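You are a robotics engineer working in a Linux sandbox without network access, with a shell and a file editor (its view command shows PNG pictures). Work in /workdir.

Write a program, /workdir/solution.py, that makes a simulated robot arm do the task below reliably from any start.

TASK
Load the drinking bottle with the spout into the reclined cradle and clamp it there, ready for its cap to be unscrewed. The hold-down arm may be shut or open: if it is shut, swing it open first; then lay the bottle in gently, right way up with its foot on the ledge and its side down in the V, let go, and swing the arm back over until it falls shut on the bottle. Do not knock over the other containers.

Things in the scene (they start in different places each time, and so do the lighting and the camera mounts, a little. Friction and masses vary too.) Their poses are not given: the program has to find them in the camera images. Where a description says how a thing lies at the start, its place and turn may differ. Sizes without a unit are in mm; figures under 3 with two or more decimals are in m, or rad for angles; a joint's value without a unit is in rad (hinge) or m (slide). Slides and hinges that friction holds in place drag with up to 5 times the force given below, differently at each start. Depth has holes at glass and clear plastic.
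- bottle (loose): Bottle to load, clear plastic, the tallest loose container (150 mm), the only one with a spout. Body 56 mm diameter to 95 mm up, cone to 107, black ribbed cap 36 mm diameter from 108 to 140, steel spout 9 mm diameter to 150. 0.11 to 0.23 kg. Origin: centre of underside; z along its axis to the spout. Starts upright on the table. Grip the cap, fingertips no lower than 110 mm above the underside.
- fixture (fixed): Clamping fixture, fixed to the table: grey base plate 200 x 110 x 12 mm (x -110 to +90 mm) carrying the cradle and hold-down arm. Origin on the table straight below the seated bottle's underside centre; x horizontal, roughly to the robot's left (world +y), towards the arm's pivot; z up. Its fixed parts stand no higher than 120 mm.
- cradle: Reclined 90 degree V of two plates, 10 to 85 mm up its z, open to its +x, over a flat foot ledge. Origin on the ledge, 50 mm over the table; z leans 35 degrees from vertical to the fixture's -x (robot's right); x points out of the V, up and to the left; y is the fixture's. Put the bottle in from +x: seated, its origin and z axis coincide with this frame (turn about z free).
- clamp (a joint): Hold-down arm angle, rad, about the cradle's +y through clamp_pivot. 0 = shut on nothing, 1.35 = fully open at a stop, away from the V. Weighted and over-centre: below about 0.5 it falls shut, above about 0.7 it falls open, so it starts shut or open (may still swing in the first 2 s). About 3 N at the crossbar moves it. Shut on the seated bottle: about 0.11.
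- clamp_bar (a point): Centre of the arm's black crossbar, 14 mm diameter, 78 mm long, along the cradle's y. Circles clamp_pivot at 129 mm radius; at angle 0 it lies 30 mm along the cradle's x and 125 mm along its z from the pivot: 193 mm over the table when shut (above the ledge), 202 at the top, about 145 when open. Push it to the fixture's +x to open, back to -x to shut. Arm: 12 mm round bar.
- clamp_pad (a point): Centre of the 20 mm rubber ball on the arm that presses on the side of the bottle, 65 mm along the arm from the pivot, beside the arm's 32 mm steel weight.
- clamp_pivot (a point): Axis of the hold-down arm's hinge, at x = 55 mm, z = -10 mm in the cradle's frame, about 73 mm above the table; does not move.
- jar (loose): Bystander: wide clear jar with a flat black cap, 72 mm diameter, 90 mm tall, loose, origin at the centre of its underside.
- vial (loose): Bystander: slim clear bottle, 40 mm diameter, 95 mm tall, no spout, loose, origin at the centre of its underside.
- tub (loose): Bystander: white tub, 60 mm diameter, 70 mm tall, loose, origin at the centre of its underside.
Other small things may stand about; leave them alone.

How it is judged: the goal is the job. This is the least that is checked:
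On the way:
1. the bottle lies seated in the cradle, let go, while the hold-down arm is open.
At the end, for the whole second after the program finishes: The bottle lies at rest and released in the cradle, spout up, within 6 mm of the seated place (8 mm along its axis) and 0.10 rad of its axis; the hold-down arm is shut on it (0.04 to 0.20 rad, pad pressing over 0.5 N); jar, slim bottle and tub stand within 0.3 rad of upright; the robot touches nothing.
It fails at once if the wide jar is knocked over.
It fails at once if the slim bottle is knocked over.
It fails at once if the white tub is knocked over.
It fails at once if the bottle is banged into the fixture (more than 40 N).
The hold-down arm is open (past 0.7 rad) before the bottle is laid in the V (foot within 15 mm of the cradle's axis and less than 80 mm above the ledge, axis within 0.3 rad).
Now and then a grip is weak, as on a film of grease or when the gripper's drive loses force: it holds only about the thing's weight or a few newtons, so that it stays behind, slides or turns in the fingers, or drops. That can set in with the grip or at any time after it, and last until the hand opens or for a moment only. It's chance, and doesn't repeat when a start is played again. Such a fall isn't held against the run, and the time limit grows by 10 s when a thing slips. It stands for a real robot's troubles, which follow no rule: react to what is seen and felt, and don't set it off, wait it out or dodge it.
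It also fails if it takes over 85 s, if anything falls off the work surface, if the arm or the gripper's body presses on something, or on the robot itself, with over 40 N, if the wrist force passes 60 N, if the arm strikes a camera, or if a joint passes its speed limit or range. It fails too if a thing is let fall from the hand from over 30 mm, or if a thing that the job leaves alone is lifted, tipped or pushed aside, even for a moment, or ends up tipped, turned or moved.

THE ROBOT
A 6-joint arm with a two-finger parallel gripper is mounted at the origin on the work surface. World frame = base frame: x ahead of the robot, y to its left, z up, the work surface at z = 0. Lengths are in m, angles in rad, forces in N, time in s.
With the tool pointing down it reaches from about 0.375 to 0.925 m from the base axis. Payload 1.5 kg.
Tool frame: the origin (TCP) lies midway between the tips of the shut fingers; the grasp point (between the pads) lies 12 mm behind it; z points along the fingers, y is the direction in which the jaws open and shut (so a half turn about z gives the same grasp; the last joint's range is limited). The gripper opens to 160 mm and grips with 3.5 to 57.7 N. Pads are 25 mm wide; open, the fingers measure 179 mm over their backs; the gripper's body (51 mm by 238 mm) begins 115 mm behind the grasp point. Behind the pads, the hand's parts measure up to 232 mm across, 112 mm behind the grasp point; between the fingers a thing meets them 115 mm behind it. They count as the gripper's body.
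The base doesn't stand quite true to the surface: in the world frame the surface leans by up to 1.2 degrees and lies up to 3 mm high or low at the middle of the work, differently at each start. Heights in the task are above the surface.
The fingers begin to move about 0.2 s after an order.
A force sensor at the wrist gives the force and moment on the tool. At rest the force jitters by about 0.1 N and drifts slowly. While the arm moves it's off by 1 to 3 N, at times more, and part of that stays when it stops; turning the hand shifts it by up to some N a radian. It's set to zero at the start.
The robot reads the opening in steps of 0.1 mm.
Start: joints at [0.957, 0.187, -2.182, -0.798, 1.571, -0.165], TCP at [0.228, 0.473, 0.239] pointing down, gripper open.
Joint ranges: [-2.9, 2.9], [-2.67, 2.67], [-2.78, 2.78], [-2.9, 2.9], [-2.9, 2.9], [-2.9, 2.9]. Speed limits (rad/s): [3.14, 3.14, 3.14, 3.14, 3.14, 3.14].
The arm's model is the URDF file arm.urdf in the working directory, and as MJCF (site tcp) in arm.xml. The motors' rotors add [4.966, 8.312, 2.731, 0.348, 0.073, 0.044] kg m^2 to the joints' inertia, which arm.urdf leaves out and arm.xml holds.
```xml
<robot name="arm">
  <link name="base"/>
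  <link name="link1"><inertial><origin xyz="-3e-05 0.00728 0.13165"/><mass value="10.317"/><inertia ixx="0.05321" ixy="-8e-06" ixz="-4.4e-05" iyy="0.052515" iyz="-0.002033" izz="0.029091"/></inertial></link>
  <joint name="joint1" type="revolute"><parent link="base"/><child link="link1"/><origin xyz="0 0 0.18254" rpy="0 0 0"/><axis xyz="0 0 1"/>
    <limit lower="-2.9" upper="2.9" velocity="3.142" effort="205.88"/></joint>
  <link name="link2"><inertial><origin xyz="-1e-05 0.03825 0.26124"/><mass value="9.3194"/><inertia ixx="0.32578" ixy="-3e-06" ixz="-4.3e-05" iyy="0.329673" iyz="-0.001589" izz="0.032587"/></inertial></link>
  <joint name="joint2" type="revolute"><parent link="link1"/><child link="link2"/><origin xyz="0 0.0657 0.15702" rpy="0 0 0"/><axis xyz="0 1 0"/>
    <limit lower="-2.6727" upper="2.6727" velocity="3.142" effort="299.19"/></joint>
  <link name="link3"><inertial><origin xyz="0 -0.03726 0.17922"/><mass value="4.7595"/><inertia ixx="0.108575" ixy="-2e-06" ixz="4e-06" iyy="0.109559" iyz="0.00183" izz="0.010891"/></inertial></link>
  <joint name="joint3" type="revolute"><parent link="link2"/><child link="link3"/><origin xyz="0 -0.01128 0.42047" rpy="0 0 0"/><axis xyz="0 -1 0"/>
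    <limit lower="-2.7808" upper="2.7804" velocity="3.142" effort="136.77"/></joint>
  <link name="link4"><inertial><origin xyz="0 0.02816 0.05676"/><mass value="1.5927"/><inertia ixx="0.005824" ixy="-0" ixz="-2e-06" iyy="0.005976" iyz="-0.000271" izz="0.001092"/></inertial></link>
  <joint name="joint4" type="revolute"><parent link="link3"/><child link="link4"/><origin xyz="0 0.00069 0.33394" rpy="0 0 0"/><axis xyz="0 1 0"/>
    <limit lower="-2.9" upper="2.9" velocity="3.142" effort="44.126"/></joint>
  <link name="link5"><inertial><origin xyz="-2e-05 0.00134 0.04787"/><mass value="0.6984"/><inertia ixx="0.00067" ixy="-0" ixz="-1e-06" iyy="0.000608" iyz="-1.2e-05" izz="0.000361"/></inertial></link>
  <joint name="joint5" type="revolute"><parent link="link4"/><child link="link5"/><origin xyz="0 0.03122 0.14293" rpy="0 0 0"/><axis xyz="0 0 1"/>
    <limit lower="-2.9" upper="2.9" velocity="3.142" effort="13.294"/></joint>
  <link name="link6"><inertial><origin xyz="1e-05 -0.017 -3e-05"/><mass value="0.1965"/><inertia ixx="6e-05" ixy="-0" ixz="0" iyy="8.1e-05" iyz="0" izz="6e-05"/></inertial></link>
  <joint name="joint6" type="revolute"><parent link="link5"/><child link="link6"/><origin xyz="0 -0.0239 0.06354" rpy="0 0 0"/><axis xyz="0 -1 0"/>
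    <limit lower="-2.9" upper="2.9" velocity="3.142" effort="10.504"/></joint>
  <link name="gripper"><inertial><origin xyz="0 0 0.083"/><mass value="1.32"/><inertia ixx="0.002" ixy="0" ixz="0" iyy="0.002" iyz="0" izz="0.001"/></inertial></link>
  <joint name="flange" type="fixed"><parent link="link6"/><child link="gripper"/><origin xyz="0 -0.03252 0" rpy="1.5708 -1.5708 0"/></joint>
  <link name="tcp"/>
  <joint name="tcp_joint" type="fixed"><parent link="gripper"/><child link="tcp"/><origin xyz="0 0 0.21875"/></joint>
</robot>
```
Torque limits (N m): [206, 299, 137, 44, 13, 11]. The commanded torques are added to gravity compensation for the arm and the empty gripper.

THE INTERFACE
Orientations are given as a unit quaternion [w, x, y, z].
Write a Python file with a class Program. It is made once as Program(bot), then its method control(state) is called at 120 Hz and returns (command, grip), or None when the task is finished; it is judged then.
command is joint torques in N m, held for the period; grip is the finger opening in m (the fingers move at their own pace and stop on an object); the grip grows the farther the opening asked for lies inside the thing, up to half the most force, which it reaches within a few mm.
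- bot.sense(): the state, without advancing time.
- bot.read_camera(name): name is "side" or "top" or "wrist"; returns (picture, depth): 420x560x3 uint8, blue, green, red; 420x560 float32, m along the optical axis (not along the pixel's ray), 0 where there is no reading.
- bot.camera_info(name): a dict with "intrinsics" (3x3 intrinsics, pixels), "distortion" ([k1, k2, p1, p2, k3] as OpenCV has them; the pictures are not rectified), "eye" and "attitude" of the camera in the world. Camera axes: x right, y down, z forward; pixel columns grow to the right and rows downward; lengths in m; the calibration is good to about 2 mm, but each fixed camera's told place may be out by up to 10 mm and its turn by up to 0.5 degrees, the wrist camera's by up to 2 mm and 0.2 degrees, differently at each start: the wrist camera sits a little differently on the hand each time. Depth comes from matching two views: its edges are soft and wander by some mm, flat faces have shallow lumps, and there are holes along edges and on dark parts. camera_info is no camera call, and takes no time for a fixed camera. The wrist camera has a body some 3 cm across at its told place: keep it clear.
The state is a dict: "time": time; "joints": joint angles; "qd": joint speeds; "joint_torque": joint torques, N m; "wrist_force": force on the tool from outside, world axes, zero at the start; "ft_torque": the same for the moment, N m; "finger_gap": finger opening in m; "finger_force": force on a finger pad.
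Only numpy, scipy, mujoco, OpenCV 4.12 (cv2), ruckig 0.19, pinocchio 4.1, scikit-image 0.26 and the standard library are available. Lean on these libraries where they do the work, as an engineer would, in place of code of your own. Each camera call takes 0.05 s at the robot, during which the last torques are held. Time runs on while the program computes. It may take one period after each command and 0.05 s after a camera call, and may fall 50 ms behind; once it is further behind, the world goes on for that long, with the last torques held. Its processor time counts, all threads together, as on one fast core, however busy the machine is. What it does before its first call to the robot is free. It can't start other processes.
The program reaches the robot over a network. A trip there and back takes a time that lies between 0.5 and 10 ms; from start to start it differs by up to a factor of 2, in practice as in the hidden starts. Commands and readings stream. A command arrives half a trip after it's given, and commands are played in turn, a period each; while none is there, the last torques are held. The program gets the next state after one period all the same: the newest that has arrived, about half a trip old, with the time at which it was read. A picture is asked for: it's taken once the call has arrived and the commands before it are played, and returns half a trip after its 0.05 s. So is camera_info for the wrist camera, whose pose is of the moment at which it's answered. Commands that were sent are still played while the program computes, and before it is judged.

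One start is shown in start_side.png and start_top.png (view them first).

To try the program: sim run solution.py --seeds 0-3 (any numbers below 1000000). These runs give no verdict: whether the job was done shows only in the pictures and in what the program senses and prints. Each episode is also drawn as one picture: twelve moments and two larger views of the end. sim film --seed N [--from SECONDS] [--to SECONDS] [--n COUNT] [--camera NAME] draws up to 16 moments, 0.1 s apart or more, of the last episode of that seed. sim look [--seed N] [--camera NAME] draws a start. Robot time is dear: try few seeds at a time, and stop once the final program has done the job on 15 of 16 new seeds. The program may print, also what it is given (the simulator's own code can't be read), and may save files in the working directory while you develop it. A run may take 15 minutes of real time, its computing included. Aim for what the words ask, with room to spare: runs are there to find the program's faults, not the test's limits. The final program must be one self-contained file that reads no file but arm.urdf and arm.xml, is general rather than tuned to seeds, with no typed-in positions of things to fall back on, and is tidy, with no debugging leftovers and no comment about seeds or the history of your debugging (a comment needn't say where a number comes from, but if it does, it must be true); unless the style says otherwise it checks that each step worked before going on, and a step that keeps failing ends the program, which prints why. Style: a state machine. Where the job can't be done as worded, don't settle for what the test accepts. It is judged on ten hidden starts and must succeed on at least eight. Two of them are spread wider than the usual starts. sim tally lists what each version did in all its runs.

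View /workdir/start_side.png

View /workdir/start_top.png

```bash
cd /workdir; ls -la; cat arm.xml; sim --help; sim run --help; sim film --help; sim look --help; nproc; free -g
```

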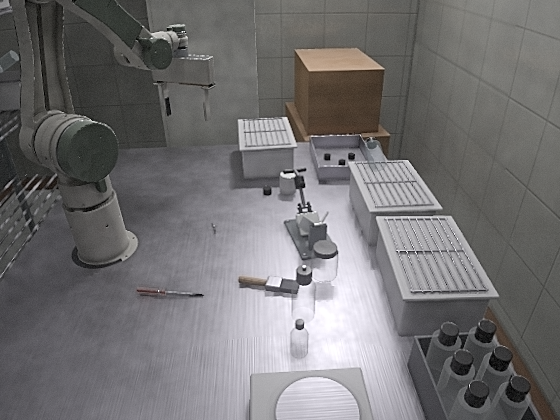

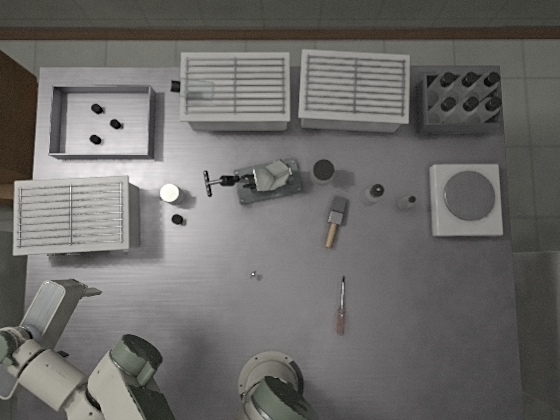

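```text
total 668
drwxr-xr-x  3 agent agent   4096 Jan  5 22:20 .
drwxr-xr-x 23 root  root    4096 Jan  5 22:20 ..
-rw-r--r--  1 agent agent   3054 Jan  1  1970 arm.urdf
-rw-r--r--  1 agent agent   2090 Jan  1  1970 arm.xml
drwxr-xr-x  2 agent agent   4096 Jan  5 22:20 pics
-rw-r--r--  1 agent agent 347279 Jan  1  1970 start_side.png
-rw-r--r--  1 agent agent 312137 Jan  1  1970 start_top.png
<mujoco model="arm">
  <compiler angle="radian" eulerseq="XYZ"/>
  <worldbody>
    <body name="link1" pos="0 0 0.18254" euler="0 0 0">
      <joint name="joint1" axis="0 0 1" range="-2.9 2.9" armature="4.97"/>
      <inertial pos="-3e-05 0.00728 0.13165" mass="10.317" fullinertia="0.05321 0.052515 0.029091 -8e-06 -4.4e-05 -0.002033"/>
      <body name="link2" pos="0 0.0657 0.15702" euler="0 0 0">
        <joint name="joint2" axis="0 1 0" range="-2.6727 2.6727" armature="8.31"/>
        <inertial pos="-1e-05 0.03825 0.26124" mass="9.3194" fullinertia="0.32578 0.329673 0.032587 -3e-06 -4.3e-05 -0.001589"/>
        <body name="link3" pos="0 -0.01128 0.42047" euler="0 0 0">
          <joint name="joint3" axis="0 -1 0" range="-2.7808 2.7804" armature="2.73"/>
          <inertial pos="0 -0.03726 0.17922" mass="4.7595" fullinertia="0.108575 0.109559 0.010891 -2e-06 4e-06 0.00183"/>
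          <body name="link4" pos="0 0.00069 0.33394" euler="0 0 0">
            <joint name="joint4" axis="0 1 0" range="-2.9 2.9" armature="0.348"/>
            <inertial pos="0 0.02816 0.05676" mass="1.5927" fullinertia="0.005824 0.005976 0.001092 -0 -2e-06 -0.000271"/>
            <body name="link5" pos="0 0.03122 0.14293" euler="0 0 0">
              <joint name="joint5" axis="0 0 1" range="-2.9 2.9" armature="0.0732"/>
              <inertial pos="-2e-05 0.00134 0.04787" mass="0.6984" fullinertia="0.00067 0.000608 0.000361 -0 -1e-06 -1.2e-05"/>
              <body name="link6" pos="0 -0.0239 0.06354" euler="0 0 0">
                <joint name="joint6" axis="0 -1 0" range="-2.9 2.9" armature="0.0437"/>
                <inertial pos="1e-05 -0.017 -3e-05" mass="0.1965" fullinertia="6e-05 8.1e-05 6e-05 -0 0 0"/>
                <body name="gripper" pos="0 -0.03252 0" euler="1.5708 -1.5708 0">
                  <inertial pos="0 0 0.083" mass="1.32" diaginertia="0.002 0.002 0.001"/>
                  <site name="tcp" pos="0 0 0.21875"/>
                </body>
              </body>
            </body>
          </body>
        </body>
      </body>
    </body>
  </worldbody>
</mujoco>usage: sim [-h] {run,look,film,tally} ...

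positional arguments:
  {run,look,film,tally}

options:
  -h, --help            show this help message and exit
usage: sim run [-h] [--seeds SEEDS] [--film] program

positional arguments:
  program

options:
  -h, --help     show this help message and exit
  --seeds SEEDS
  --film
usage: sim film [-h] [--seed SEED] [--from START] [--to STOP] [--n N]
                [--camera CAMERA]

options:
  -h, --help       show this help message and exit
  --seed SEED
  --from START
  --to STOP
  --n N
  --camera CAMERA
usage: sim look [-h] [--seed SEED] [--camera CAMERA]

options:
  -h, --help       show this help message and exit
  --seed SEED
  --camera CAMERA
4
               total        used        free      shared  buff/cache   available
Mem:               7           0           6           0           0           7
Swap:              0           0           0
```

```bash
cd /workdir; for s in 1 2 3 4 5 6; do sim look --seed $s --camera top; done; sim look --seed 1 --camera wrist; sim look --seed 1; ls pics; sim tally; python3 -c "import matplotlib; print(matplotlib.__version__)"
```

```text
picture: /workdir/pics/look_1.png
picture: /workdir/pics/look_2.png
picture: /workdir/pics/look_3.png
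picture: /workdir/pics/look_4.png
picture: /workdir/pics/look_5.png
picture: /workdir/pics/look_6.png
picture: /workdir/pics/look_7.png
picture: /workdir/pics/look_8.png
look_1.png
look_2.png
look_3.png
look_4.png
look_5.png
look_6.png
look_7.png
look_8.png
no runs yet
Traceback (most recent call last):
  File "<string>", line 1, in <module>
    import matplotlib; print(matplotlib.__version__)
    ^^^^^^^^^^^^^^^^^
ModuleNotFoundError: No module named 'matplotlib'
```

```bash
cd /workdir; python3 -c "
import cv2,numpy as np
im=[cv2.imread(f'pics/look_{i}.png') for i in range(1,9)]
print([i.shape for i in im])
im=[cv2.resize(i,(560,420)) for i in im]
cv2.imwrite('m.png',np.vstack([np.hstack(im[0:3]),np.hstack(im[3:6]),np.hstack([im[6],im[7],im[7]*0])]))"
```

View /workdir/m.png

```text
[(420, 560, 3), (420, 560, 3), (420, 560, 3), (420, 560, 3), (420, 560, 3), (420, 560, 3), (420, 560, 3), (420, 560, 3)]
```

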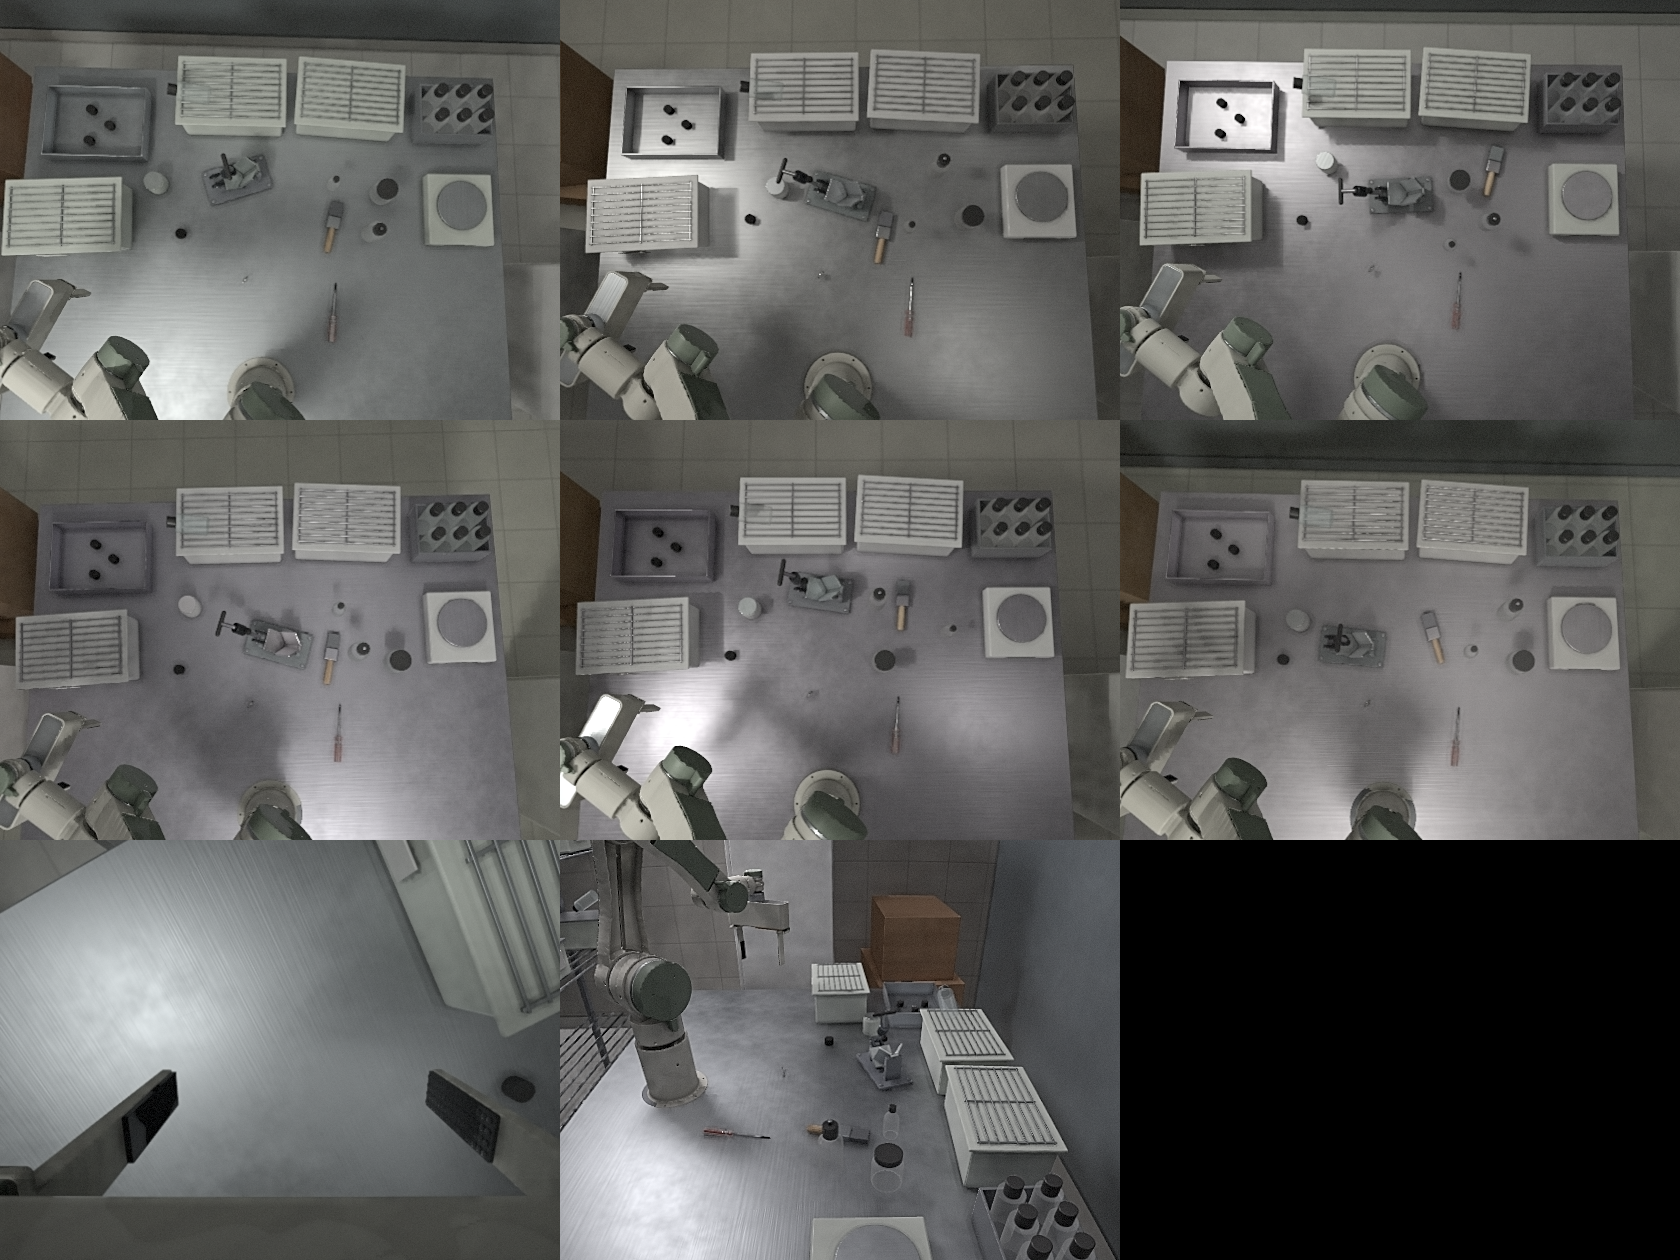

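```bash
mkdir -p /workdir/dev; cd /workdir; cat > dev/p0.py <<'E'
import numpy as np, pickle, mujoco
class Program:
    def __init__(s,bot):
        s.bot=bot; s.n=0
    def control(s,st):
        s.n+=1
        if s.n==5:
            d={}
            for c in ('top','side','wrist'):
                d[c]=(s.bot.read_camera(c),s.bot.camera_info(c)); print(c,d[c][1])
            d['st']=st; print(st)
            pickle.dump(d,open('dev/p0.pkl','wb'))
        if s.n>60: print(st); return None
        return np.zeros(6),0.16
E
sim run dev/p0.py --seeds 1; ls dev
```

```text
seed 1: ran (1.99 s)
  peaks (forces smoothed over 0.04 s; joint_speed as a share of its limit): {'wrist_N': 1.87, 'joint_speed': 0.03}
  printed:
    top {'intrinsics': array([[419.30973216,   0.        , 286.97163191],
           [  0.        , 419.30973216, 212.28345762],
           [  0.        ,   0.        ,   1.        ]]), 'distortion': array([0.0063932, 0.       , 0.       , 0.       , 0.       ]), 'eye': array([ 0.37560457, -0.03129704,  1.29797499]), 'attitude': array([-0.03348504,  0.71152568, -0.70011782,  0.04944698])}
    side {'intrinsics': array([[427.48991508,   0.        , 279.03257172],
           [  0.        , 427.48991508, 211.87765197],
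           [  0.        ,   0.        ,   1.        ]]), 'distortion': array([-0.10924331,  0.        ,  0.        ,  0.        ,  0.        ]), 'eye': array([ 0.50722084, -1.03417766,  0.74580715]), 'attitude': array([-0.48887152,  0.8722537 , -0.01022133, -0.00858177])}
    wrist {'intrinsics': array([[325.48912538,   0.        , 282.00515999],
           [  0.        , 325.48912538, 206.74813422],
           [  0.        ,   0.        ,   1.        ]]), 'distortion': array([-0.01143712,  0.        ,  0.        ,  0.        ,  0.        ]), 'eye': array([0.24551758, 0.54239178, 0.42794847]), 'attitude': array([ 0.12236774,  0.96727454, -0.22028662, -0.02966313])}
    {'time': 0.0333, 'joints': array([ 0.95695671,  0.1924283 , -2.19001074, -0.79138075,  1.570886  ,
           -0.1652006 ]), 'qd': array([-1.60822603e-03, -1.80686478e-04,  1.98937669e-03, -1.32494770e-03,
            1.04768649e-05, -1.51657229e-03]), 'joint_torque': array([-5.57641580e-01, -3.05074539e+01,  1.97945388e+01, -5.27586157e+00,
           -2.04379882e-02, -3.12903639e-03]), 'wrist_force': array([ 0.03407289, -0.01253086,  0.15575834]), 'ft_torque': array([ 0.00118582, -0.00351957,  0.00284286]), 'finger_force': 0.0, 'finger_gap': 0.1599}
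    {'time': 0.6833, 'joints': array([ 0.95695346,  0.19246331, -2.19007413, -0.79132283,  1.57088275,
           -0.16520195]), 'qd': array([-0.00028711, -0.00216136,  0.00036032,  0.00068511,  0.00253425,
            0.00199686]), 'joint_torque': array([-5.70921151e-01, -3.04990382e+01,  1.98000602e+01, -5.27542761e+00,
           -1.95829097e-02,  6.38527681e-04]), 'wrist_force': array([ 0.10837263,  0.28724625, -0.13019281]), 'ft_torque': array([ 0.00032208,  0.00726178, -0.0019521 ]), 'finger_force': 0.0, 'finger_gap': 0.1599}
seed 1 drawn, picture: /workdir/pics/film_1_1.png
1 run
p0.pkl
p0.py
```

```bash
cd /workdir; cat > dev/u.py <<'E'
import numpy as np, cv2, pickle
from scipy.spatial.transform import Rotation as Ro
def cloud(dep,info):
    h,w=dep.shape
    uv=np.stack(np.meshgrid(np.arange(w),np.arange(h)),-1).reshape(-1,1,2).astype(np.float32)
    n=cv2.undistortPoints(uv,info['intrinsics'],info['distortion']).reshape(h,w,2)
    r=np.dstack([n,np.ones((h,w))])
    R=Ro.from_quat(np.roll(info['attitude'],-1)).as_matrix()
    return (r*dep[...,None])@R.T+info['eye']
def hv(dep,info,lo=-.02,hi=.21):
    P=cloud(dep,info)
    v=cv2.applyColorMap(np.clip((P[...,2]-lo)/(hi-lo)*255,0,255).astype(np.uint8),cv2.COLORMAP_TURBO); v[dep==0]=0
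    return v
E
python3 -c "
import sys; sys.path.insert(0,'dev')
from u import *
import mujoco
d=pickle.load(open('dev/p0.pkl','rb'))
cv2.imwrite('m.png',cv2.resize(np.vstack([np.hstack([d[c][0][0],hv(d[c][0][1],d[c][1])]) for c in ('top','side','wrist')]),None,fx=1.5,fy=1.5))
m=mujoco.MjModel.from_xml_path('arm.xml');D=mujoco.MjData(m);D.qpos[:]=d['st']['joints'];mujoco.mj_forward(m,D)
R=D.site_xmat[0].reshape(3,3);p=D.site_xpos[0];print(R,p)
i=d['wrist'][1];print(R.T@(i['eye']-p));print(R.T@Ro.from_quat(np.roll(i['attitude'],-1)).as_matrix());print(D.qfrc_bias)
"
```

View /workdir/m.png

```text
[[ 0.43362649  0.90101613 -0.01174692]
 [ 0.90087139 -0.43377206 -0.01650861]
 [-0.01997001 -0.00342389 -0.99979472]] [0.22381852 0.46755098 0.23072619]
[ 0.07289269 -0.01358791 -0.19867222]
[[ 3.97177321e-04 -9.73093286e-01 -2.30411150e-01]
 [ 9.99999920e-01  3.95943414e-04  5.15921710e-05]
 [ 4.10257821e-05 -2.30411152e-01  9.73093366e-01]]
[ 0.00000000e+00 -3.08965920e+01  1.95718734e+01 -5.22656424e+00
  4.45004966e-05 -2.65999117e-07]
```

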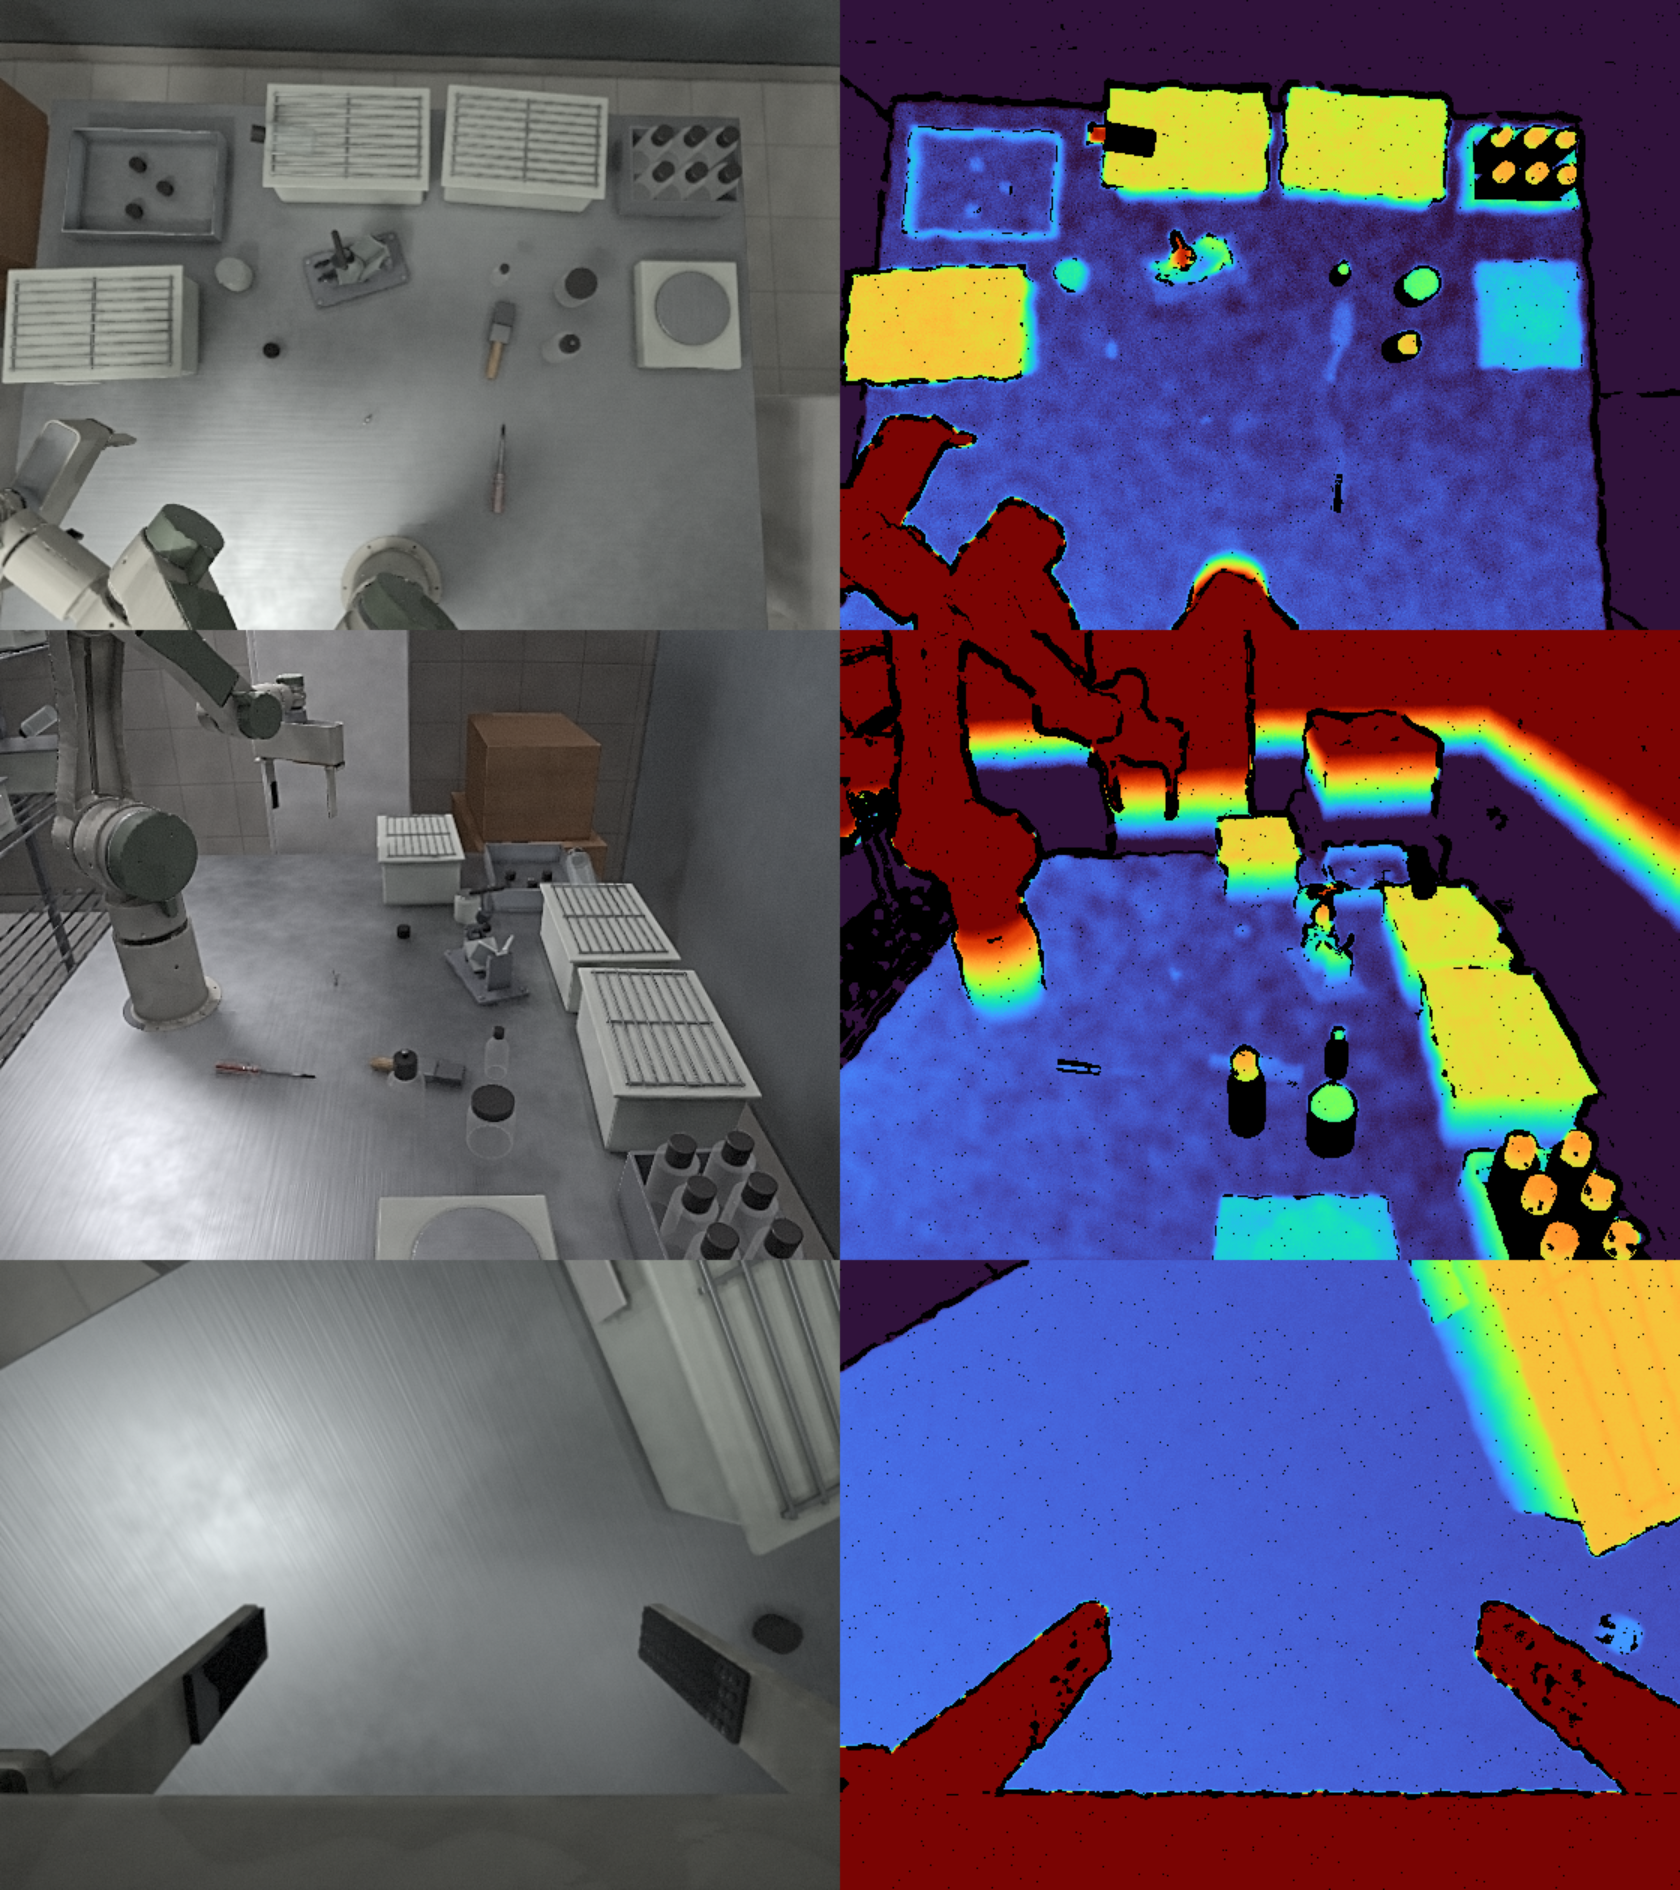

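```bash
cd /workdir; cat > dev/p1.py <<'E'
import numpy as np, pickle, mujoco, cv2
from scipy.spatial.transform import Rotation as Ro
DT=1/120
def rv(R): return Ro.from_matrix(R).as_rotvec()
def rot(v): return Ro.from_rotvec(v).as_matrix()
def down(yaw): return rot([0,0,yaw])@np.diag([1.,-1,-1])
class Program:
    def __init__(s,bot):
        s.m=mujoco.MjModel.from_xml_path('arm.xml'); s.d=mujoco.MjData(s.m)
        s.bot=bot; s.g=s.run(); s.log=[]; s.I=np.zeros(6); s.shots=[]; s.q=None; s.v=np.zeros(6); s.free=False
    def fk(s,q):
        s.d.qpos[:]=q; mujoco.mj_kinematics(s.m,s.d); mujoco.mj_comPos(s.m,s.d)
        J=np.zeros((6,6)); mujoco.mj_jacSite(s.m,s.d,J[:3],J[3:],0)
        return s.d.site_xpos[0].copy(), s.d.site_xmat[0].reshape(3,3).copy(),J
    def move(s,p,R,T):
        p0,R0,_=s.fk(s.q); w=rv(R@R0.T); n=int(T/DT)
        for i in range(1,n+1):
            t=i/n; u=t**3*(10-15*t+6*t*t); pp=p0+u*(p-p0); RR=rot(u*w)@R0
            q=s.q.copy()
            for k in range(3):
                a,B,J=s.fk(q); q+=np.linalg.solve(J,np.r_[pp-a,rv(RR@B.T)])
            s.q=q; yield
    def wait(s,T):
        for i in range(int(T/DT)): yield
    def shot(s,c):
        s.free=True; yield; yield
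        s.shots.append((c,s.bot.read_camera(c),s.bot.camera_info(c),s.st['joints']))
        yield from s.wait(.1)
        s.free=False
    def run(s):
        yield from s.wait(.1)
        yield from s.shot('top')
        f=np.array([0.625,0.07,0])
        for p,R,T in [(f+[-.03,0,.25],down(0),2.),(f+[0,-.03,.25],down(1.57),1.6),(f+[-.06,0,.22],rot([0,-.6,0])@down(0),2),(f+[0,-.1,.2],rot([.6,0,0])@down(0),1.5),(f+[0,.1,.22],rot([-.6,0,0])@down(0),2),(np.array([.47,-.29,.26]),down(0),2),(np.array([.49,-.29,.19]),down(0),1)]:
            if p[1]>f[1]+.05: yield from s.move(f+[0,0,.3],down(0),1.5)
            yield from s.move(p,R,T); yield from s.wait(.5); yield from s.shot('wrist')
        pickle.dump((s.shots,np.array(s.log)),open('dev/p1.pkl','wb'))
    def control(s,st):
        s.st=st
        if s.q is None: s.q=st['joints'].copy()
        q0=s.q.copy()
        try: next(s.g)
        except StopIteration: return None
        v=(s.q-q0)/DT; a=(v-s.v)/DT; s.v=v
        e=q0-v*DT*.5-st['joints']; ed=v-a*DT-st['qd']
        s.d.qpos[:]=st['joints']; s.d.qvel[:]=0; mujoco.mj_forward(s.m,s.d); g=s.d.qfrc_bias.copy()
        s.d.qvel[:]=v; mujoco.mj_forward(s.m,s.d); c=s.d.qfrc_bias-g
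        M=np.zeros((6,6))
        for i in range(6): mujoco.mj_mulM(s.m,s.d,M[i],np.eye(6)[i])
        s.I+=DT*e
        ff=M@a+c
        tau=ff+M@(500*e+36*ed+2000*s.I)
        if s.free: tau=tau*0; s.I*=0
        s.log.append(np.r_[st['time'],e,v,st['qd'],tau,ff,st['joint_torque']-g,st['wrist_force'],st['ft_torque'],st['joints']])
        return tau,0.16
E
sim run dev/p1.py --seeds 1
cat >> dev/u.py <<'E'
def plot(t,rows,fn,W=1600,H=170):
    out=[]
    cols=[(200,0,0),(0,140,0),(0,0,220),(0,150,200),(150,0,150),(0,0,0)]
    for name,ys in rows:
        im=np.full((H,W,3),255,np.uint8); ys=np.atleast_2d(ys); lo,hi=ys.min(),ys.max()+1e-12
        X=lambda t_:(t_-t[0])/(t[-1]-t[0])*(W-1)
        for k in range(int(t[0])+1,int(t[-1])+1):
            cv2.line(im,(int(X(k)),0),(int(X(k)),H),(225,225,225)); cv2.putText(im,str(k),(int(X(k)),H-4),0,.35,(90,90,90))
        y0=int((H-5)-(0-lo)/(hi-lo)*(H-10)); cv2.line(im,(0,y0),(W,y0),(190,190,190))
        for y,c in zip(ys,cols):
            cv2.polylines(im,[np.c_[X(t),(H-5)-(y-lo)/(hi-lo)*(H-10)].astype(np.int32)],False,c)
        cv2.putText(im,f'{name} [{lo:.4g},{hi:.4g}]',(5,14),0,.5,(0,0,0)); im[-1]=0; out.append(im)
    cv2.imwrite(fn,np.vstack(out))
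E
python3 -c "
import sys; sys.path.insert(0,'dev')
from u import *
S,L=pickle.load(open('dev/p1.pkl','rb'))
ims=[np.hstack([s[1][0],hv(s[1][1],s[2])]) for s in S]
cv2.imwrite('m.png',np.vstack([np.hstack(ims[i:i+2]) for i in (0,2,4,6)]))
t=L[:,0];e=L[:,1:7];v=L[:,7:13];qd=L[:,13:19];tau=L[:,19:25];ff=L[:,25:31];jt=L[:,31:37]
plot(t,[('e',e.T)]+[(f'fb{i}',[(tau-ff)[:,i],qd[:,i],(jt-ff)[:,i]]) for i in range(6)]+[('F',L[:,37:40].T),('T',L[:,40:43].T)],'m2.png')
for i in range(6):
    k=abs(qd[:,i])>.03
    A=np.c_[np.sign(qd[k,i]),qd[k,i],np.ones(k.sum()),ff[k,i]]; x=np.linalg.lstsq(A,(tau-ff)[k,i],rcond=None)[0]; print(i,x.round(3),np.std(A@x-(tau-ff)[k,i]))
"
```

View /workdir/m.png

View /workdir/m2.png

```text
seed 1: ran (19.98 s)
  peaks (forces smoothed over 0.04 s; joint_speed as a share of its limit): {'wrist_N': 1.89, 'joint_speed': 0.74}
seed 1 drawn, picture: /workdir/pics/film_2_1.png
1 run
0 [ 3.253  1.934 -0.031 -0.005] 0.5432570529541513
1 [ 3.884  0.296  0.01  -0.005] 0.8891977046796335
2 [1.869 0.5   0.024 0.008] 0.40162359557625643
3 [ 0.658  0.24  -0.     0.023] 0.09866122645997634
4 [ 0.177  0.129 -0.    -0.046] 0.024155236219246975
5 [ 0.137  0.138 -0.001  0.096] 0.006079177598684347
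```

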